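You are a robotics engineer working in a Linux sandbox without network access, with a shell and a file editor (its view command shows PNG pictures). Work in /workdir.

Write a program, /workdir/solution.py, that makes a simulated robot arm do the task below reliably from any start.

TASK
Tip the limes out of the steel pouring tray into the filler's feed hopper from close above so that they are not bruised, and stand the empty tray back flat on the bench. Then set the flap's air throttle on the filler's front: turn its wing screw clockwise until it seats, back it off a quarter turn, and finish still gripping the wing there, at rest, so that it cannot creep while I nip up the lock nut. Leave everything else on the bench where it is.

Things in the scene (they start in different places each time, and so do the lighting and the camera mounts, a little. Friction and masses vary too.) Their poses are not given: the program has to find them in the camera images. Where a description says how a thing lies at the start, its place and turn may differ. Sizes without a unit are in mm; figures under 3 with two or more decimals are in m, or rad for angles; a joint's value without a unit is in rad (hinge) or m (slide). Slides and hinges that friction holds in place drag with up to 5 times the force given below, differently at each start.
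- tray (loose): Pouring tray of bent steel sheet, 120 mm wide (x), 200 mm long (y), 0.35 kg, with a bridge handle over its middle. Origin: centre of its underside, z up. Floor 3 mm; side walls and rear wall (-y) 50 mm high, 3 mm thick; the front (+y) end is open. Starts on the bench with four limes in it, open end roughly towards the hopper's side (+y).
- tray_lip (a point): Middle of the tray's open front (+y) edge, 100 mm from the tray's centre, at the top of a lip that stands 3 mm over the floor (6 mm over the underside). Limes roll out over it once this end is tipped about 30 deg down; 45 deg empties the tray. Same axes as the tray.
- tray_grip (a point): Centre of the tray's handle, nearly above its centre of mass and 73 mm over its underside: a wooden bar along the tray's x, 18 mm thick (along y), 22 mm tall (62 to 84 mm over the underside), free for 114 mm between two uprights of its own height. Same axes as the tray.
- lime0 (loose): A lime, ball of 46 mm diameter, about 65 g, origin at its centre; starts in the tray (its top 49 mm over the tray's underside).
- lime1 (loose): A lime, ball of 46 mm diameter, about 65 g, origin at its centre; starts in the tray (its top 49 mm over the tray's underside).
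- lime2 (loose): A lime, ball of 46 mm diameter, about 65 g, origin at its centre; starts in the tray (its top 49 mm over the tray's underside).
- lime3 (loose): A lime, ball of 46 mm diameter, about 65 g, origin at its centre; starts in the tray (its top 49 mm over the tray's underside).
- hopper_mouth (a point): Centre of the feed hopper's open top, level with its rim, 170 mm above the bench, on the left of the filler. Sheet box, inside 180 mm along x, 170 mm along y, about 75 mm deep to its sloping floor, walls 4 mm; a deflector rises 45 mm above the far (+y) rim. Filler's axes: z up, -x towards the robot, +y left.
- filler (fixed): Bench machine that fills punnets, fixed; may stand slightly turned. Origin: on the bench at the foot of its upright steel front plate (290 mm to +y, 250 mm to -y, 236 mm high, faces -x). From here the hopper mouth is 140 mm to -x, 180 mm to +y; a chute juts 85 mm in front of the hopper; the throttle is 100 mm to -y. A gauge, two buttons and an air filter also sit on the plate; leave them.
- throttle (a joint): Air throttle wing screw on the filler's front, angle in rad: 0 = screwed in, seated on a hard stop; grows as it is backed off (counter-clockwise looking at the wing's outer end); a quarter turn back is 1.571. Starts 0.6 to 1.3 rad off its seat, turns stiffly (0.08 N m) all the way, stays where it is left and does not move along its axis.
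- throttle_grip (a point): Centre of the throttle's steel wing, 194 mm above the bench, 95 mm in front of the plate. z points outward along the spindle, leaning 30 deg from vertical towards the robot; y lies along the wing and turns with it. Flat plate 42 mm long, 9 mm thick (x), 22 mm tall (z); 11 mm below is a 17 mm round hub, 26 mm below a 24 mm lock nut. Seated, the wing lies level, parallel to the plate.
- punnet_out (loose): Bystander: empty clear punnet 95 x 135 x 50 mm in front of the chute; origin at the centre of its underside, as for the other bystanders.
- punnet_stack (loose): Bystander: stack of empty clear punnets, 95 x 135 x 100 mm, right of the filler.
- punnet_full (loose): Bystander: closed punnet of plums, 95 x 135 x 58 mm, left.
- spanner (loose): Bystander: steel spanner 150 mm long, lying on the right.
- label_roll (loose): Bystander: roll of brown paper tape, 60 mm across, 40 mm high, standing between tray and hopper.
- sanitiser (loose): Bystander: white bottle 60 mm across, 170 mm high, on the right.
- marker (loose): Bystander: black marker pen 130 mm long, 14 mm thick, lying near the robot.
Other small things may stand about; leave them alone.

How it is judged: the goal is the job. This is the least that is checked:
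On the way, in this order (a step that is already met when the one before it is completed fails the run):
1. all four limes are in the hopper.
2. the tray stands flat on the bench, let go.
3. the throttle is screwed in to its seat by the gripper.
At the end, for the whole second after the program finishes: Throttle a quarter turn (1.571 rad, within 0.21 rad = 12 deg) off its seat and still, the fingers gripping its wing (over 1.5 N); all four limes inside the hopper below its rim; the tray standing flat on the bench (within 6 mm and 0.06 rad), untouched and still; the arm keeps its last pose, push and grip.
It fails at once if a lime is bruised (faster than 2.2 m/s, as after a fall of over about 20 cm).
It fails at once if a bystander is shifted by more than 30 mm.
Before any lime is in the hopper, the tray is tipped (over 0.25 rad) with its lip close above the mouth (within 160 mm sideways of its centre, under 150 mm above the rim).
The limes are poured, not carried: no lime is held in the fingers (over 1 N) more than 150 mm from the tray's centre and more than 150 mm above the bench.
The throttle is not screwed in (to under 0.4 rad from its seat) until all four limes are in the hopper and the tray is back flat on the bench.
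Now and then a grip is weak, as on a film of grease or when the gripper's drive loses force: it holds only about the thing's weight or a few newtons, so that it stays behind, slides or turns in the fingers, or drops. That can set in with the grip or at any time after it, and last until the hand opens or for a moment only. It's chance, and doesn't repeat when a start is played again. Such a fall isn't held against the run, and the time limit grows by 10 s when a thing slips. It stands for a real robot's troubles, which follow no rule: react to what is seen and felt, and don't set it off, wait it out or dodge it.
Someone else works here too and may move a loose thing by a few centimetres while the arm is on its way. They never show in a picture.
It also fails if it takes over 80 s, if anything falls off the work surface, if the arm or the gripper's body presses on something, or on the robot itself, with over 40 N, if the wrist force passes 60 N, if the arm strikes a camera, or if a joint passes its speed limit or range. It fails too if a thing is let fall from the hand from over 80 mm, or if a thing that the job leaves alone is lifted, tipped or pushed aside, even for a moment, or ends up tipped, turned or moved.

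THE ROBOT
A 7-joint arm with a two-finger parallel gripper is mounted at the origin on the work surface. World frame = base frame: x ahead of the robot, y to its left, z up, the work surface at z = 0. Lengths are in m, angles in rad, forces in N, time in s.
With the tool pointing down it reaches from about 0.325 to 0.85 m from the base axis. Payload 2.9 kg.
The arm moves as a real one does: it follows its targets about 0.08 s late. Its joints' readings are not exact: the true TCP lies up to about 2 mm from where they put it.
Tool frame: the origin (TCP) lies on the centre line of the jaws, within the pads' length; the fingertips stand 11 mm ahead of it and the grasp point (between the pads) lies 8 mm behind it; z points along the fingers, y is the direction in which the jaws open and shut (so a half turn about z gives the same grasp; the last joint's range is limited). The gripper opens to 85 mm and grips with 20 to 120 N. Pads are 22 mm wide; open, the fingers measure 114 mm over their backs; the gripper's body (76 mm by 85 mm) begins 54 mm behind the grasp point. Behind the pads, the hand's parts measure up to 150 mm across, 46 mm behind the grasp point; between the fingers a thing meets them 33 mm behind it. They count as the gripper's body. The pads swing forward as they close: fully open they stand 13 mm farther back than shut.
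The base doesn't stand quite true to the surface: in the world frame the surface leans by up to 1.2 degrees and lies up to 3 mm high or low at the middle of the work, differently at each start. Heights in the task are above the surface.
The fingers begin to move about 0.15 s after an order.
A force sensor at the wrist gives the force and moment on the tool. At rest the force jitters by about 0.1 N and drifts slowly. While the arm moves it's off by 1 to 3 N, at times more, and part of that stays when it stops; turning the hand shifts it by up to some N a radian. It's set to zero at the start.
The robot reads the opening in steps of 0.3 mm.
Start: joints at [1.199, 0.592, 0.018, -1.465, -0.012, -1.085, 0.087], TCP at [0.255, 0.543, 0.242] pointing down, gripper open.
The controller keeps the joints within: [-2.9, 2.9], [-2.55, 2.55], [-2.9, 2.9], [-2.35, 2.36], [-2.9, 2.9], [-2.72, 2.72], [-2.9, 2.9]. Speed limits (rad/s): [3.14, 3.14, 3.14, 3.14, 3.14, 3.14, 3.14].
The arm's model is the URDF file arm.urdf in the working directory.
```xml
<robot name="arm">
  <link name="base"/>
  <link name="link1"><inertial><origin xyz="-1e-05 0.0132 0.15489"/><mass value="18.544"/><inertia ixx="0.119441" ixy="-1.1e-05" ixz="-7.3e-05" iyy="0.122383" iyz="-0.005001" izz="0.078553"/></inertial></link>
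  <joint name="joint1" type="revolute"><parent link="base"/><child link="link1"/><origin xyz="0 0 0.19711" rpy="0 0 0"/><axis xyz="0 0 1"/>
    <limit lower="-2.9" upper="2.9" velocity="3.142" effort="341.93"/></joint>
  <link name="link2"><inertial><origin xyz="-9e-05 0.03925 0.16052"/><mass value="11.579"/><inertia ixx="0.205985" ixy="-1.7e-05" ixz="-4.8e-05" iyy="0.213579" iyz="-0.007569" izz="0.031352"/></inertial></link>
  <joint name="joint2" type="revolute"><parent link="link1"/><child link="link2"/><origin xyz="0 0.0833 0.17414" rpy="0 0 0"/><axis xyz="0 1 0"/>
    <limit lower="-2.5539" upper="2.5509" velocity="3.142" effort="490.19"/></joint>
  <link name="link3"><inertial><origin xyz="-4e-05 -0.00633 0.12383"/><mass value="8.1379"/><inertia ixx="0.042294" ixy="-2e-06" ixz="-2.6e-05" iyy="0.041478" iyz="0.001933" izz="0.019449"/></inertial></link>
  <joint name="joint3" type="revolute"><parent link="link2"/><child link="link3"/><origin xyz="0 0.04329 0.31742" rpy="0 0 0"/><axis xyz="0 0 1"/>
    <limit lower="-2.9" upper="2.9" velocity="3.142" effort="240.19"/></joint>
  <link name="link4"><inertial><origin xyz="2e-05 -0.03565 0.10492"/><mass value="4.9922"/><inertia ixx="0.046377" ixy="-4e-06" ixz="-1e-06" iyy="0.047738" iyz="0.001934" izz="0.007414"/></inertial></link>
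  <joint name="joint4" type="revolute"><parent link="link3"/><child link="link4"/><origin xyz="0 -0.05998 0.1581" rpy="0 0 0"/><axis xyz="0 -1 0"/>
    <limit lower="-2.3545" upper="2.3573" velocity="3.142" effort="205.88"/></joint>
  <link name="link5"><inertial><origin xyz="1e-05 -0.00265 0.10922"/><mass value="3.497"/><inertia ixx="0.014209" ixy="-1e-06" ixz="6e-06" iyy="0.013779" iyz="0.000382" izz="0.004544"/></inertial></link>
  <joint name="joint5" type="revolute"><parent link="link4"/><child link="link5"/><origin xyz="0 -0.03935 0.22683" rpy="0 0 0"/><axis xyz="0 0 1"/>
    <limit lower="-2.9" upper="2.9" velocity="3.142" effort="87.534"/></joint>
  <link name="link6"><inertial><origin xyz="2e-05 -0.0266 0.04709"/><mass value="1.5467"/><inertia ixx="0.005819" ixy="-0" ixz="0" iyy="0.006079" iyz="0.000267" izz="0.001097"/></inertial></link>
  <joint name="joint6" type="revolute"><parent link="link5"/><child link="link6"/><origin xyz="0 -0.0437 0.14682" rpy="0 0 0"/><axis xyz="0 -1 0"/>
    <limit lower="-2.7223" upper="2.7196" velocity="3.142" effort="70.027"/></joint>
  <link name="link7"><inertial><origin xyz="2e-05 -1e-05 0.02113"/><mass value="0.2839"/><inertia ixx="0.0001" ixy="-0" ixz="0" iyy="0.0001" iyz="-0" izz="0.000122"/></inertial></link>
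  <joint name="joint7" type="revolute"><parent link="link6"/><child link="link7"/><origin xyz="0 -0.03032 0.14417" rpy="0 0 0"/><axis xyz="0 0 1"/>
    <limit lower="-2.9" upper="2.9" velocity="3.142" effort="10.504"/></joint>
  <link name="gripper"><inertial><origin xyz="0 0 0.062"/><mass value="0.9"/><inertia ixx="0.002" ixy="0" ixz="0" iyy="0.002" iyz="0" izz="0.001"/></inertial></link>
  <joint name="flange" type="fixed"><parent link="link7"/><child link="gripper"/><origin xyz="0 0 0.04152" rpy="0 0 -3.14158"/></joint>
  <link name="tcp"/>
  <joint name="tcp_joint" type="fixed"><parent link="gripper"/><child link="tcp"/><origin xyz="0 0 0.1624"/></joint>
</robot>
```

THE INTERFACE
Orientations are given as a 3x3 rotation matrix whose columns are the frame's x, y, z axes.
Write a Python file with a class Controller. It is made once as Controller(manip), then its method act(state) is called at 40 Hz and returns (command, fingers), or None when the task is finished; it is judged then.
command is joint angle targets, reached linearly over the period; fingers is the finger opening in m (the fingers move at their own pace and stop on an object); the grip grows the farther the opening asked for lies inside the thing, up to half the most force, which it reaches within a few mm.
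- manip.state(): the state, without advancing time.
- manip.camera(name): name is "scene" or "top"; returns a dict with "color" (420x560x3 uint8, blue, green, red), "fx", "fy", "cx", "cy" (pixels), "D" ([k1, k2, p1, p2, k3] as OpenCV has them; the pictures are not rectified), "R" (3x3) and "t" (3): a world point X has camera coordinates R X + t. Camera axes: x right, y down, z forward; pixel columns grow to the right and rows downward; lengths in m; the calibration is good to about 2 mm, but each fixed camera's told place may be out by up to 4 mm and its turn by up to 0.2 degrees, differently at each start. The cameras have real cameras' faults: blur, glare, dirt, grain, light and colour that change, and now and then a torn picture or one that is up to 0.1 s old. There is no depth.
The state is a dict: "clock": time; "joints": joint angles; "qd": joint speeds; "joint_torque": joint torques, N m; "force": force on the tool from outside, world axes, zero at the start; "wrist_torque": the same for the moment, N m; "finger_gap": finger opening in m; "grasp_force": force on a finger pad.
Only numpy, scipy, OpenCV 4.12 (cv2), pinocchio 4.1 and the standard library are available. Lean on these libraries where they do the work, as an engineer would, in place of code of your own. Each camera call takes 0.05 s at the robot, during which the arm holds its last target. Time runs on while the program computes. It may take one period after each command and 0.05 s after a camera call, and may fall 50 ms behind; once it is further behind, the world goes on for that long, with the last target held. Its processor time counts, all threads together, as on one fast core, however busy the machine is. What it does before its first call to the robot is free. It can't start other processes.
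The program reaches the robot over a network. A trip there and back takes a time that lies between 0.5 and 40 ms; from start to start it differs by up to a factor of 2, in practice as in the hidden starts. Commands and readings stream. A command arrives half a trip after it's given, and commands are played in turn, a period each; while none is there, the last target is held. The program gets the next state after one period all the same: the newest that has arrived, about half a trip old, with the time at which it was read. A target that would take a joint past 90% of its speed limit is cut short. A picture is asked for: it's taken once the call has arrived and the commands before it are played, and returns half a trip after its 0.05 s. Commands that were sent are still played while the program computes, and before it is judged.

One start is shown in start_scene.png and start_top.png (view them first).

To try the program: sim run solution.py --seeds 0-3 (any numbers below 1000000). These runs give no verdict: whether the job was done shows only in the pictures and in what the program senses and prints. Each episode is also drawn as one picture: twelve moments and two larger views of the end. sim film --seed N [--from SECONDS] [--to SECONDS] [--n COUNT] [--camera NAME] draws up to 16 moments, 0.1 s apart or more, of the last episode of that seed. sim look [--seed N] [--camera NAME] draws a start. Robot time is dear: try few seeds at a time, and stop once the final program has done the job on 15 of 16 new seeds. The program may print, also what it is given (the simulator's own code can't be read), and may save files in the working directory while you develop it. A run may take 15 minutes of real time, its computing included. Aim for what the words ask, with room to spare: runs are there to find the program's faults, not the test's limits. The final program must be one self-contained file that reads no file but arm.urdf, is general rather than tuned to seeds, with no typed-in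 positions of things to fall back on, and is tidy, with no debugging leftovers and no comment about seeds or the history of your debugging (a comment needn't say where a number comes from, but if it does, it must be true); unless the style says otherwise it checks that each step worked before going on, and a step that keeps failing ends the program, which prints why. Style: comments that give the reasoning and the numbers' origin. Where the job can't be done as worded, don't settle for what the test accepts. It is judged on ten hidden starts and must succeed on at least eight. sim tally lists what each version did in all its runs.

View /workdir/start_scene.png

View /workdir/start_top.png

```bash
cd /workdir; ls -la; cat arm.urdf | head -50; sim --help; nproc; python3 -c "import cv2, pinocchio, scipy; print(cv2.__version__, pinocchio.__version__, scipy.__version__)"
```

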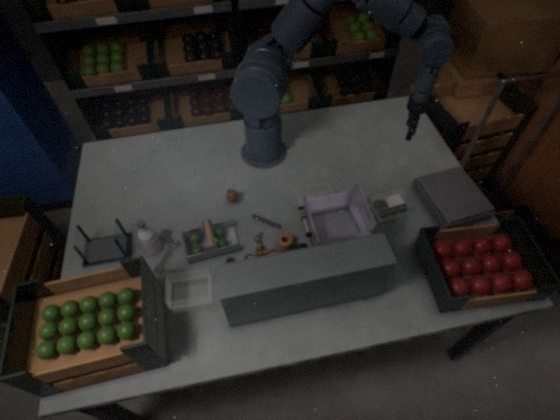

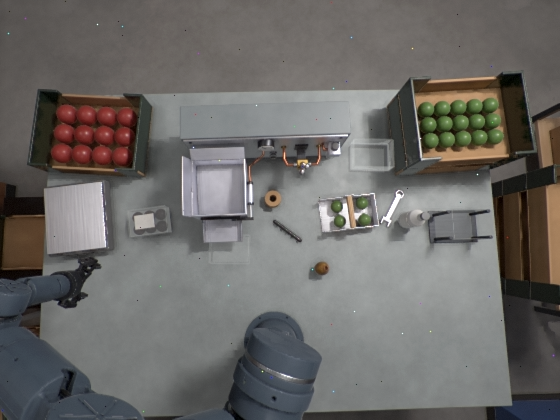

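```text
total 636
drwxr-xr-x  3 agent agent   4096 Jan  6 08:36 .
drwxr-xr-x 23 root  root    4096 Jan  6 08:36 ..
-rw-r--r--  1 agent agent   3506 Jan  1  1970 arm.urdf
drwxr-xr-x  2 agent agent   4096 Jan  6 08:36 pics
-rw-r--r--  1 agent agent 354324 Jan  1  1970 start_scene.png
-rw-r--r--  1 agent agent 277562 Jan  1  1970 start_top.png
<robot name="arm">
  <link name="base"/>
  <link name="link1"><inertial><origin xyz="-1e-05 0.0132 0.15489"/><mass value="18.544"/><inertia ixx="0.119441" ixy="-1.1e-05" ixz="-7.3e-05" iyy="0.122383" iyz="-0.005001" izz="0.078553"/></inertial></link>
  <joint name="joint1" type="revolute"><parent link="base"/><child link="link1"/><origin xyz="0 0 0.19711" rpy="0 0 0"/><axis xyz="0 0 1"/>
    <limit lower="-2.9" upper="2.9" velocity="3.142" effort="341.93"/></joint>
  <link name="link2"><inertial><origin xyz="-9e-05 0.03925 0.16052"/><mass value="11.579"/><inertia ixx="0.205985" ixy="-1.7e-05" ixz="-4.8e-05" iyy="0.213579" iyz="-0.007569" izz="0.031352"/></inertial></link>
  <joint name="joint2" type="revolute"><parent link="link1"/><child link="link2"/><origin xyz="0 0.0833 0.17414" rpy="0 0 0"/><axis xyz="0 1 0"/>
    <limit lower="-2.5539" upper="2.5509" velocity="3.142" effort="490.19"/></joint>
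  <link name="link3"><inertial><origin xyz="-4e-05 -0.00633 0.12383"/><mass value="8.1379"/><inertia ixx="0.042294" ixy="-2e-06" ixz="-2.6e-05" iyy="0.041478" iyz="0.001933" izz="0.019449"/></inertial></link>
  <joint name="joint3" type="revolute"><parent link="link2"/><child link="link3"/><origin xyz="0 0.04329 0.31742" rpy="0 0 0"/><axis xyz="0 0 1"/>
    <limit lower="-2.9" upper="2.9" velocity="3.142" effort="240.19"/></joint>
  <link name="link4"><inertial><origin xyz="2e-05 -0.03565 0.10492"/><mass value="4.9922"/><inertia ixx="0.046377" ixy="-4e-06" ixz="-1e-06" iyy="0.047738" iyz="0.001934" izz="0.007414"/></inertial></link>
  <joint name="joint4" type="revolute"><parent link="link3"/><child link="link4"/><origin xyz="0 -0.05998 0.1581" rpy="0 0 0"/><axis xyz="0 -1 0"/>
    <limit lower="-2.3545" upper="2.3573" velocity="3.142" effort="205.88"/></joint>
  <link name="link5"><inertial><origin xyz="1e-05 -0.00265 0.10922"/><mass value="3.497"/><inertia ixx="0.014209" ixy="-1e-06" ixz="6e-06" iyy="0.013779" iyz="0.000382" izz="0.004544"/></inertial></link>
  <joint name="joint5" type="revolute"><parent link="link4"/><child link="link5"/><origin xyz="0 -0.03935 0.22683" rpy="0 0 0"/><axis xyz="0 0 1"/>
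    <limit lower="-2.9" upper="2.9" velocity="3.142" effort="87.534"/></joint>
  <link name="link6"><inertial><origin xyz="2e-05 -0.0266 0.04709"/><mass value="1.5467"/><inertia ixx="0.005819" ixy="-0" ixz="0" iyy="0.006079" iyz="0.000267" izz="0.001097"/></inertial></link>
  <joint name="joint6" type="revolute"><parent link="link5"/><child link="link6"/><origin xyz="0 -0.0437 0.14682" rpy="0 0 0"/><axis xyz="0 -1 0"/>
    <limit lower="-2.7223" upper="2.7196" velocity="3.142" effort="70.027"/></joint>
  <link name="link7"><inertial><origin xyz="2e-05 -1e-05 0.02113"/><mass value="0.2839"/><inertia ixx="0.0001" ixy="-0" ixz="0" iyy="0.0001" iyz="-0" izz="0.000122"/></inertial></link>
  <joint name="joint7" type="revolute"><parent link="link6"/><child link="link7"/><origin xyz="0 -0.03032 0.14417" rpy="0 0 0"/><axis xyz="0 0 1"/>
    <limit lower="-2.9" upper="2.9" velocity="3.142" effort="10.504"/></joint>
  <link name="gripper"><inertial><origin xyz="0 0 0.062"/><mass value="0.9"/><inertia ixx="0.002" ixy="0" ixz="0" iyy="0.002" iyz="0" izz="0.001"/></inertial></link>
  <joint name="flange" type="fixed"><parent link="link7"/><child link="gripper"/><origin xyz="0 0 0.04152" rpy="0 0 -3.14158"/></joint>
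  <link name="tcp"/>
  <joint name="tcp_joint" type="fixed"><parent link="gripper"/><child link="tcp"/><origin xyz="0 0 0.1624"/></joint>
</robot>usage: sim [-h] {run,look,film,tally} ...

positional arguments:
  {run,look,film,tally}

options:
  -h, --help            show this help message and exit
4
4.12.0 4.1.0 1.16.1
```

```bash
cd /workdir; sim run --help; sim look --help; sim film --help; ls pics; python3 -c "
import cv2
a=cv2.imread('start_top.png');b=cv2.imread('start_scene.png')
cv2.imwrite('/tmp/a.png',cv2.resize(a[90:290,160:440],None,fx=5,fy=5,interpolation=cv2.INTER_CUBIC))
cv2.imwrite('/tmp/b.png',cv2.resize(cv2.convertScaleAbs(b[150:340,140:420],alpha=1.7),None,fx=5,fy=5,interpolation=cv2.INTER_CUBIC))"
```

View /tmp/a.png

View /tmp/b.png

```text
usage: sim run [-h] [--seeds SEEDS] [--film] program

positional arguments:
  program

options:
  -h, --help     show this help message and exit
  --seeds SEEDS
  --film
usage: sim look [-h] [--seed SEED] [--camera CAMERA]

options:
  -h, --help       show this help message and exit
  --seed SEED
  --camera CAMERA
usage: sim film [-h] [--seed SEED] [--from START] [--to STOP] [--n N]
                [--camera CAMERA]

options:
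  -h, --help       show this help message and exit
  --seed SEED
  --from START
  --to STOP
  --n N
  --camera CAMERA
```

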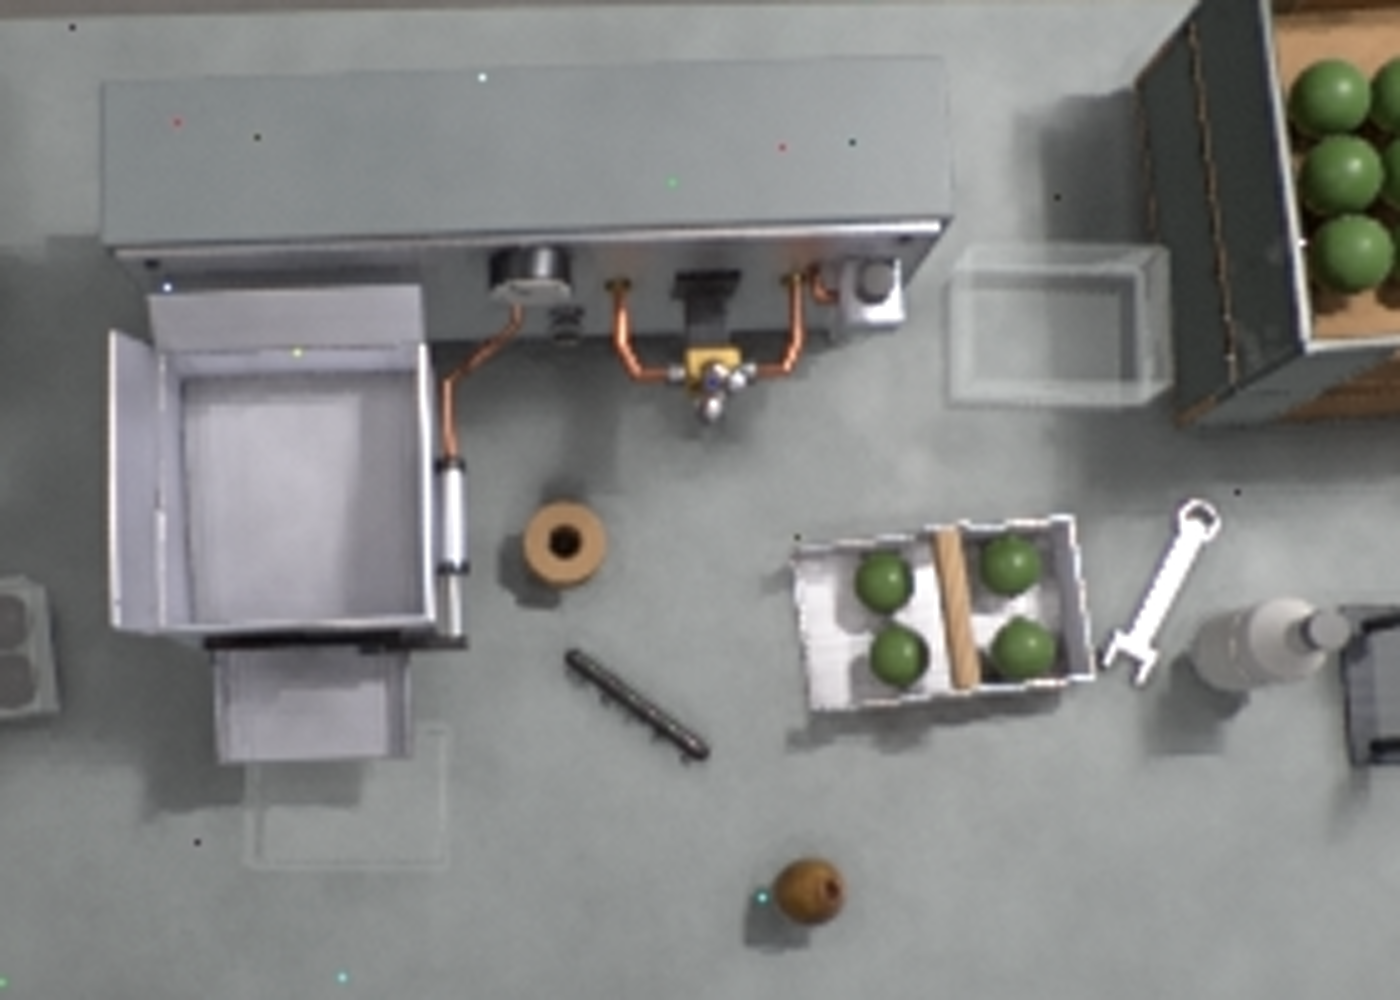

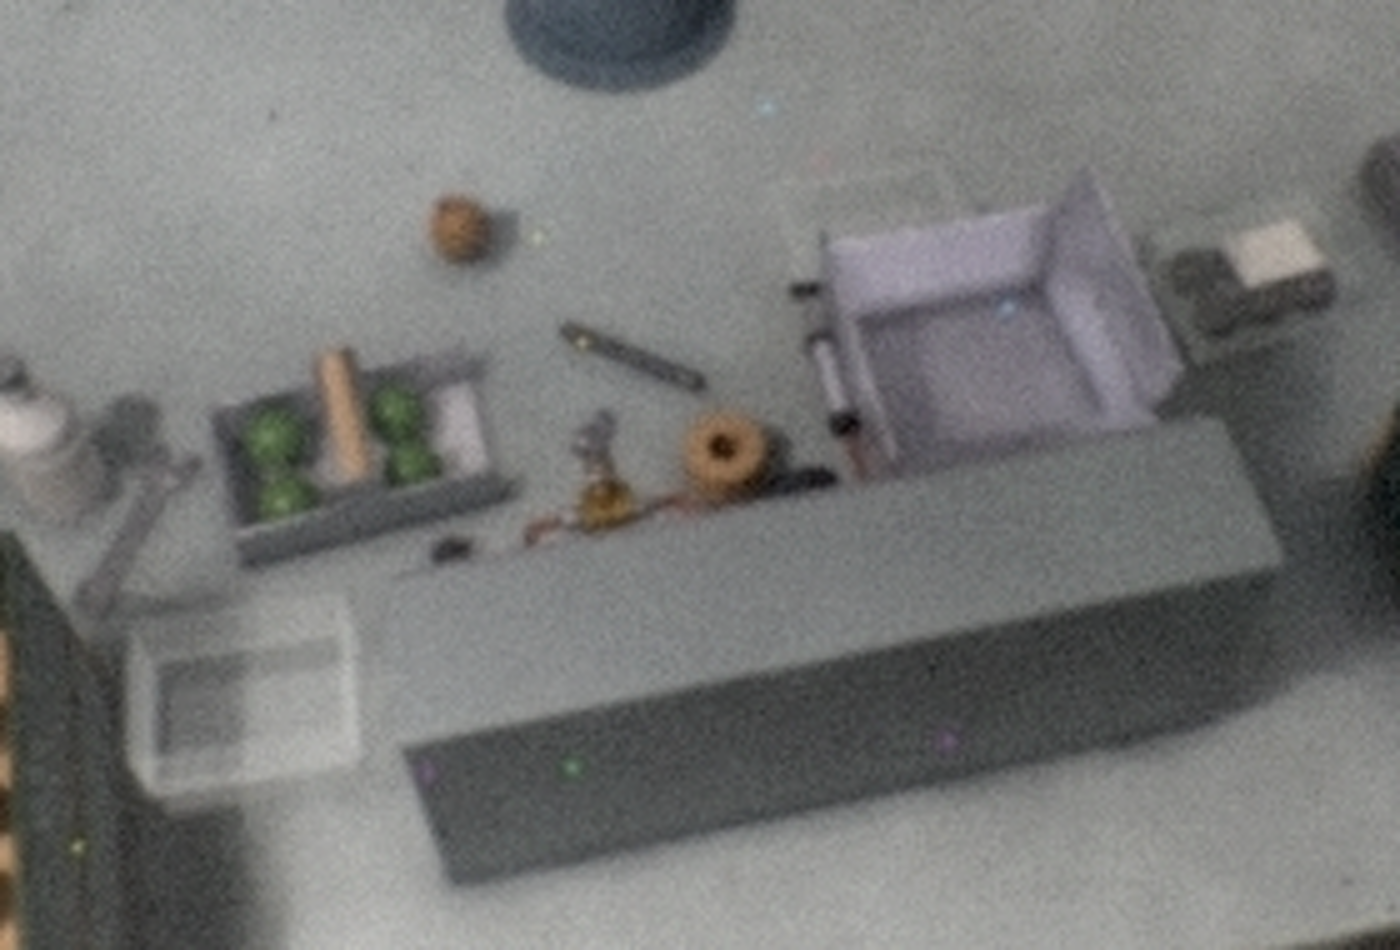

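```bash
cd /workdir; mkdir -p data; cat > cap.py <<'E'
import numpy as np, pickle, time, os
class Controller:
    def __init__(s, manip): s.m=manip
    def act(s, st):
        fr={'top':[], 'scene':[]}
        for i in range(6):
            for n in fr: fr[n].append(s.m.camera(n))
        k=len(os.listdir('data'))
        name='data/c%03d_%d.pkl'%(k,os.getpid())
        pickle.dump((fr,st),open(name,'wb'))
        print(name, st, s.m.state()['clock'])
        for n in fr:
            c=fr[n][0]; print(n,{k:np.round(v,3).tolist() for k,v in c.items() if k!='color'}, -np.array(c['R']).T@c['t'])
        return None
E
time sim run cap.py --seeds 0-7; ls data pics
```

```text
seed 0: ran (1.99 s, 0.05 s of it while the program computed)
  peaks (forces smoothed over 0.04 s; joint_speed as a share of its limit): {'wrist_N': 0.69, 'joint_speed': 0.0}
  printed:
    data/c003_943.pkl {'clock': 0.0, 'joints': array([ 1.19858748,  0.60228593,  0.02009209, -1.47143184, -0.01046057,
           -1.08485661,  0.08720251]), 'qd': array([-0.01339422, -0.00455923, -0.01168744,  0.00276392, -0.00122262,
            0.00552539,  0.0005287 ]), 'joint_torque': array([-4.21509567e-01, -8.31052441e+01, -7.30091306e+00,  2.22707174e+01,
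           -1.77312176e+00, -8.49879217e-02,  2.18798310e-02]), 'force': array([0., 0., 0.]), 'wrist_torque': array([-0.00190531, -0.00123242, -0.00286588]), 'grasp_force': 0.0, 'finger_gap': 0.085347} 0.6917
    top {'fx': 344.453, 'fy': 343.56, 'cx': 272.124, 'cy': 211.469, 'D': [-0.051, 0.054, -0.0, 0.001, -0.017], 'R': [[-0.006, -1.0, -0.009], [-0.99, 0.007, -0.141], [0.141, 0.008, -0.99]], 't': [-0.001, 0.484, 1.209]} [ 0.30841535 -0.01436408  1.26465481]
    scene {'fx': 376.075, 'fy': 375.9, 'cx': 280.375, 'cy': 209.85, 'D': [-0.028, 0.018, 0.0, 0.0, 0.0], 'R': [[0.192, 0.981, 0.014], [0.798, -0.148, -0.585], [-0.572, 0.124, -0.811]], 't': [-0.101, -0.287, 1.768]} [ 1.25857568 -0.16269888  1.26742351]
seed 1: ran (1.99 s, 0.05 s of it while the program computed)
  peaks (forces smoothed over 0.04 s; joint_speed as a share of its limit): {'wrist_N': 0.65, 'joint_speed': 0.0}
  printed:
    data/c002_946.pkl {'clock': 0.0, 'joints': array([ 1.19882706,  0.60212844,  0.02013234, -1.47150398, -0.01042609,
           -1.08489662,  0.08719917]), 'qd': array([-0.01298416, -0.00335297, -0.00370101,  0.00581709, -0.00026043,
            0.00347248,  0.00171071]), 'joint_torque': array([-2.08889074e+00, -8.18068802e+01, -7.40035620e+00,  2.25578216e+01,
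           -1.80052089e+00, -1.99045227e-02,  2.15258849e-02]), 'force': array([0., 0., 0.]), 'wrist_torque': array([ 0.00282808, -0.00647052,  0.00191437]), 'grasp_force': 0.0, 'finger_gap': 0.085347} 0.6917
    top {'fx': 344.453, 'fy': 343.56, 'cx': 272.124, 'cy': 211.469, 'D': [-0.051, 0.054, -0.0, 0.001, -0.017], 'R': [[-0.02, -1.0, -0.001], [-0.991, 0.02, -0.134], [0.134, -0.002, -0.991]], 't': [0.018, 0.483, 1.234]} [0.31425253 0.01094237 1.28724401]
    scene {'fx': 376.075, 'fy': 375.9, 'cx': 280.375, 'cy': 209.85, 'D': [-0.028, 0.018, 0.0, 0.0, 0.0], 'R': [[0.226, 0.974, 0.001], [0.772, -0.178, -0.61], [-0.594, 0.138, -0.793]], 't': [-0.125, -0.277, 1.748]} [ 1.2803167  -0.16923609  1.21706873]
seed 2: ran (2.02 s, 0.07 s of it while the program computed)
  peaks (forces smoothed over 0.04 s; joint_speed as a share of its limit): {'wrist_N': 0.14, 'joint_speed': 0.0}
  printed:
    data/c001_944.pkl {'clock': 0.0, 'joints': array([ 1.19858889,  0.59203241,  0.01998844, -1.46511741, -0.01050583,
           -1.08485933,  0.08720027]), 'qd': array([-0.00228066,  0.00088535, -0.00124104, -0.00161819,  0.00087078,
            0.00126489,  0.00047827]), 'joint_torque': array([-7.05253043e-02, -1.27957258e+02, -7.18985551e+00,  3.95878768e+01,
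           -1.77251967e+00, -4.17958586e-02, -3.78250831e-03]), 'force': array([0., 0., 0.]), 'wrist_torque': array([ 0.00071224,  0.00371582, -0.00202377]), 'grasp_force': 0.0, 'finger_gap': 0.085347} 0.7167
    top {'fx': 344.453, 'fy': 343.56, 'cx': 272.124, 'cy': 211.469, 'D': [-0.051, 0.054, -0.0, 0.001, -0.017], 'R': [[0.015, -1.0, 0.014], [-0.989, -0.017, -0.148], [0.148, -0.011, -0.989]], 't': [-0.012, 0.485, 1.228]} [0.29809236 0.0095812  1.28679679]
    scene {'fx': 376.075, 'fy': 375.9, 'cx': 280.375, 'cy': 209.85, 'D': [-0.028, 0.018, 0.0, 0.0, 0.0], 'R': [[0.192, 0.981, 0.001], [0.796, -0.155, -0.585], [-0.574, 0.113, -0.811]], 't': [-0.087, -0.306, 1.767]} [ 1.27365644 -0.1614446   1.25462901]
seed 3: ran (2.0 s, 0.07 s of it while the program computed)
  peaks (forces smoothed over 0.04 s; joint_speed as a share of its limit): {'wrist_N': 0.3, 'joint_speed': 0.0}
  printed:
    data/c000_945.pkl {'clock': 0.0, 'joints': array([ 1.19830529,  0.60206727,  0.01987943, -1.46463554, -0.01053212,
           -1.08485915,  0.08720134]), 'qd': array([-0.00726244, -0.00207417, -0.00811249,  0.00090641, -0.00248124,
           -0.00294447,  0.00012837]), 'joint_torque': array([ 1.50064160e+00, -8.33472687e+01, -6.74732048e+00,  3.89783711e+01,
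           -1.71244986e+00, -5.26842309e-02,  2.63821081e-02]), 'force': array([0., 0., 0.]), 'wrist_torque': array([-0.00188221, -0.00261662, -0.00400126]), 'grasp_force': 0.0, 'finger_gap': 0.085347} 0.7
    top {'fx': 344.453, 'fy': 343.56, 'cx': 272.124, 'cy': 211.469, 'D': [-0.051, 0.054, -0.0, 0.001, -0.017], 'R': [[0.023, -1.0, -0.014], [-0.991, -0.021, -0.135], [0.135, 0.017, -0.991]], 't': [0.014, 0.461, 1.232]} [0.29034824 0.00311503 1.28361366]
    scene {'fx': 376.075, 'fy': 375.9, 'cx': 280.375, 'cy': 209.85, 'D': [-0.028, 0.018, 0.0, 0.0, 0.0], 'R': [[0.197, 0.98, 0.005], [0.805, -0.159, -0.571], [-0.559, 0.117, -0.821]], 't': [-0.09, -0.311, 1.76]} [ 1.25159225 -0.16719174  1.26830584]
seed 4: ran (2.01 s, 0.07 s of it while the program computed)
  peaks (forces smoothed over 0.04 s; joint_speed as a share of its limit): {'wrist_N': 0.17, 'joint_speed': 0.0}
  printed:
    data/c005_3858.pkl {'clock': 0.0, 'joints': array([ 1.19879535,  0.59201448,  0.01999114, -1.47131376, -0.01048083,
           -1.0848991 ,  0.08719747]), 'qd': array([-0.00654183, -0.00275275, -0.00533842,  0.00071451, -0.00034105,
           -0.00075525,  0.00038873]), 'joint_torque': array([-1.05742788e+00, -1.26266728e+02, -7.17026349e+00,  2.27068326e+01,
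           -1.82342004e+00,  3.97132555e-02, -9.47132221e-03]), 'force': array([0., 0., 0.]), 'wrist_torque': array([ 0.00743201, -0.00533798,  0.00798113]), 'grasp_force': 0.0, 'finger_gap': 0.085347} 0.7083
    top {'fx': 344.453, 'fy': 343.56, 'cx': 272.124, 'cy': 211.469, 'D': [-0.051, 0.054, -0.0, 0.001, -0.017], 'R': [[0.013, -1.0, -0.01], [-0.99, -0.012, -0.141], [0.141, 0.012, -0.99]], 't': [0.01, 0.488, 1.238]} [3.08774909e-01 1.27781845e-03 1.29391975e+00]
    scene {'fx': 376.075, 'fy': 375.9, 'cx': 280.375, 'cy': 209.85, 'D': [-0.028, 0.018, 0.0, 0.0, 0.0], 'R': [[0.199, 0.98, -0.012], [0.775, -0.165, -0.61], [-0.6, 0.113, -0.792]], 't': [-0.115, -0.259, 1.776]} [ 1.28913181 -0.12982208  1.24750937]
seed 5: ran (2.0 s, 0.05 s of it while the program computed)
  peaks (forces smoothed over 0.04 s; joint_speed as a share of its limit): {'wrist_N': 0.66, 'joint_speed': 0.0}
  printed:
    data/c006_3911.pkl {'clock': 0.0, 'joints': array([ 1.19859569,  0.60233634,  0.0201191 , -1.47141013, -0.0104591 ,
           -1.08484053,  0.08719712]), 'qd': array([-0.01132762, -0.00657668, -0.00697877,  0.00261128, -0.00103566,
           -0.00512852, -0.00223332]), 'joint_torque': array([-1.55645734e-01, -8.35363094e+01, -7.42400347e+00,  2.21505158e+01,
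           -1.78317383e+00, -1.07938355e-01,  3.14810881e-02]), 'force': array([0., 0., 0.]), 'wrist_torque': array([-0.00062809,  0.0016812 ,  0.00269498]), 'grasp_force': 0.0, 'finger_gap': 0.085347} 0.7
    top {'fx': 344.453, 'fy': 343.56, 'cx': 272.124, 'cy': 211.469, 'D': [-0.051, 0.054, -0.0, 0.001, -0.017], 'R': [[-0.015, -1.0, -0.0], [-0.991, 0.015, -0.136], [0.136, -0.002, -0.991]], 't': [0.005, 0.473, 1.222]} [3.02333305e-01 1.04169260e-04 1.27533596e+00]
    scene {'fx': 376.075, 'fy': 375.9, 'cx': 280.375, 'cy': 209.85, 'D': [-0.028, 0.018, 0.0, 0.0, 0.0], 'R': [[0.189, 0.981, 0.029], [0.798, -0.136, -0.587], [-0.573, 0.134, -0.809]], 't': [-0.095, -0.299, 1.759]} [ 1.26396673 -0.18355644  1.24927741]
seed 6: ran (2.0 s, 0.07 s of it while the program computed)
  peaks (forces smoothed over 0.04 s; joint_speed as a share of its limit): {'wrist_N': 0.18, 'joint_speed': 0.0}
  printed:
    data/c004_3914.pkl {'clock': 0.0, 'joints': array([ 1.19883801,  0.59201276,  0.02003977, -1.47129163, -0.01047722,
           -1.08488195,  0.08719976]), 'qd': array([-4.85778496e-03, -3.20193957e-03, -5.23839868e-03,  1.37855349e-03,
           -9.99729427e-05, -1.40609301e-03,  3.11042259e-04]), 'joint_torque': array([-1.81290387e+00, -1.26655358e+02, -7.34862294e+00,  2.26227374e+01,
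           -1.84630022e+00,  2.01771874e-03,  4.87568184e-03]), 'force': array([0., 0., 0.]), 'wrist_torque': array([0.00326967, 0.00118987, 0.00151649]), 'grasp_force': 0.0, 'finger_gap': 0.085347} 0.7
    top {'fx': 344.453, 'fy': 343.56, 'cx': 272.124, 'cy': 211.469, 'D': [-0.051, 0.054, -0.0, 0.001, -0.017], 'R': [[0.012, -1.0, -0.002], [-0.994, -0.012, -0.11], [0.11, 0.003, -0.994]], 't': [-0.011, 0.487, 1.235]} [ 0.34814662 -0.00891938  1.28117439]
    scene {'fx': 376.075, 'fy': 375.9, 'cx': 280.375, 'cy': 209.85, 'D': [-0.028, 0.018, 0.0, 0.0, 0.0], 'R': [[0.213, 0.977, 0.002], [0.784, -0.169, -0.598], [-0.584, 0.129, -0.802]], 't': [-0.118, -0.281, 1.768]} [ 1.27720951 -0.1604275   1.25002562]
seed 7: ran (1.94 s)
  peaks (forces smoothed over 0.04 s; joint_speed as a share of its limit): {'wrist_N': 0.15, 'joint_speed': 0.0}
  printed:
    data/c007_3917.pkl {'clock': 0.0, 'joints': array([ 1.19849021,  0.59201604,  0.01995228, -1.47120961, -0.01052505,
           -1.08483426,  0.08719996]), 'qd': array([-0.004933  , -0.00066815, -0.00056547, -0.00221635,  0.00088587,
            0.00206172, -0.00163126]), 'joint_torque': array([ 7.33848820e-01, -1.28254195e+02, -7.12148419e+00,  2.23438095e+01,
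           -1.76195712e+00, -1.02524149e-01,  2.35066764e-02]), 'force': array([0., 0., 0.]), 'wrist_torque': array([-0.0039912 ,  0.00267284,  0.0072409 ]), 'grasp_force': 0.0, 'finger_gap': 0.085347} 0.6417
    top {'fx': 344.453, 'fy': 343.56, 'cx': 272.124, 'cy': 211.469, 'D': [-0.051, 0.054, -0.0, 0.001, -0.017], 'R': [[0.029, -0.999, -0.028], [-0.987, -0.024, -0.162], [0.161, 0.033, -0.986]], 't': [0.009, 0.479, 1.206]} [ 0.2783647  -0.01943195  1.2677076 ]
    scene {'fx': 376.075, 'fy': 375.9, 'cx': 280.375, 'cy': 209.85, 'D': [-0.028, 0.018, 0.0, 0.0, 0.0], 'R': [[0.226, 0.974, 0.001], [0.791, -0.183, -0.584], [-0.568, 0.133, -0.812]], 't': [-0.1, -0.296, 1.733]} [ 1.24136045 -0.18742337  1.23481425]
8 run
data:
c000_945.pkl
c001_944.pkl
c002_946.pkl
c003_943.pkl
c004_3914.pkl
c005_3858.pkl
c006_3911.pkl
c007_3917.pkl

pics:

real	1m13.005s
user	0m0.030s
sys	0m0.007s
```

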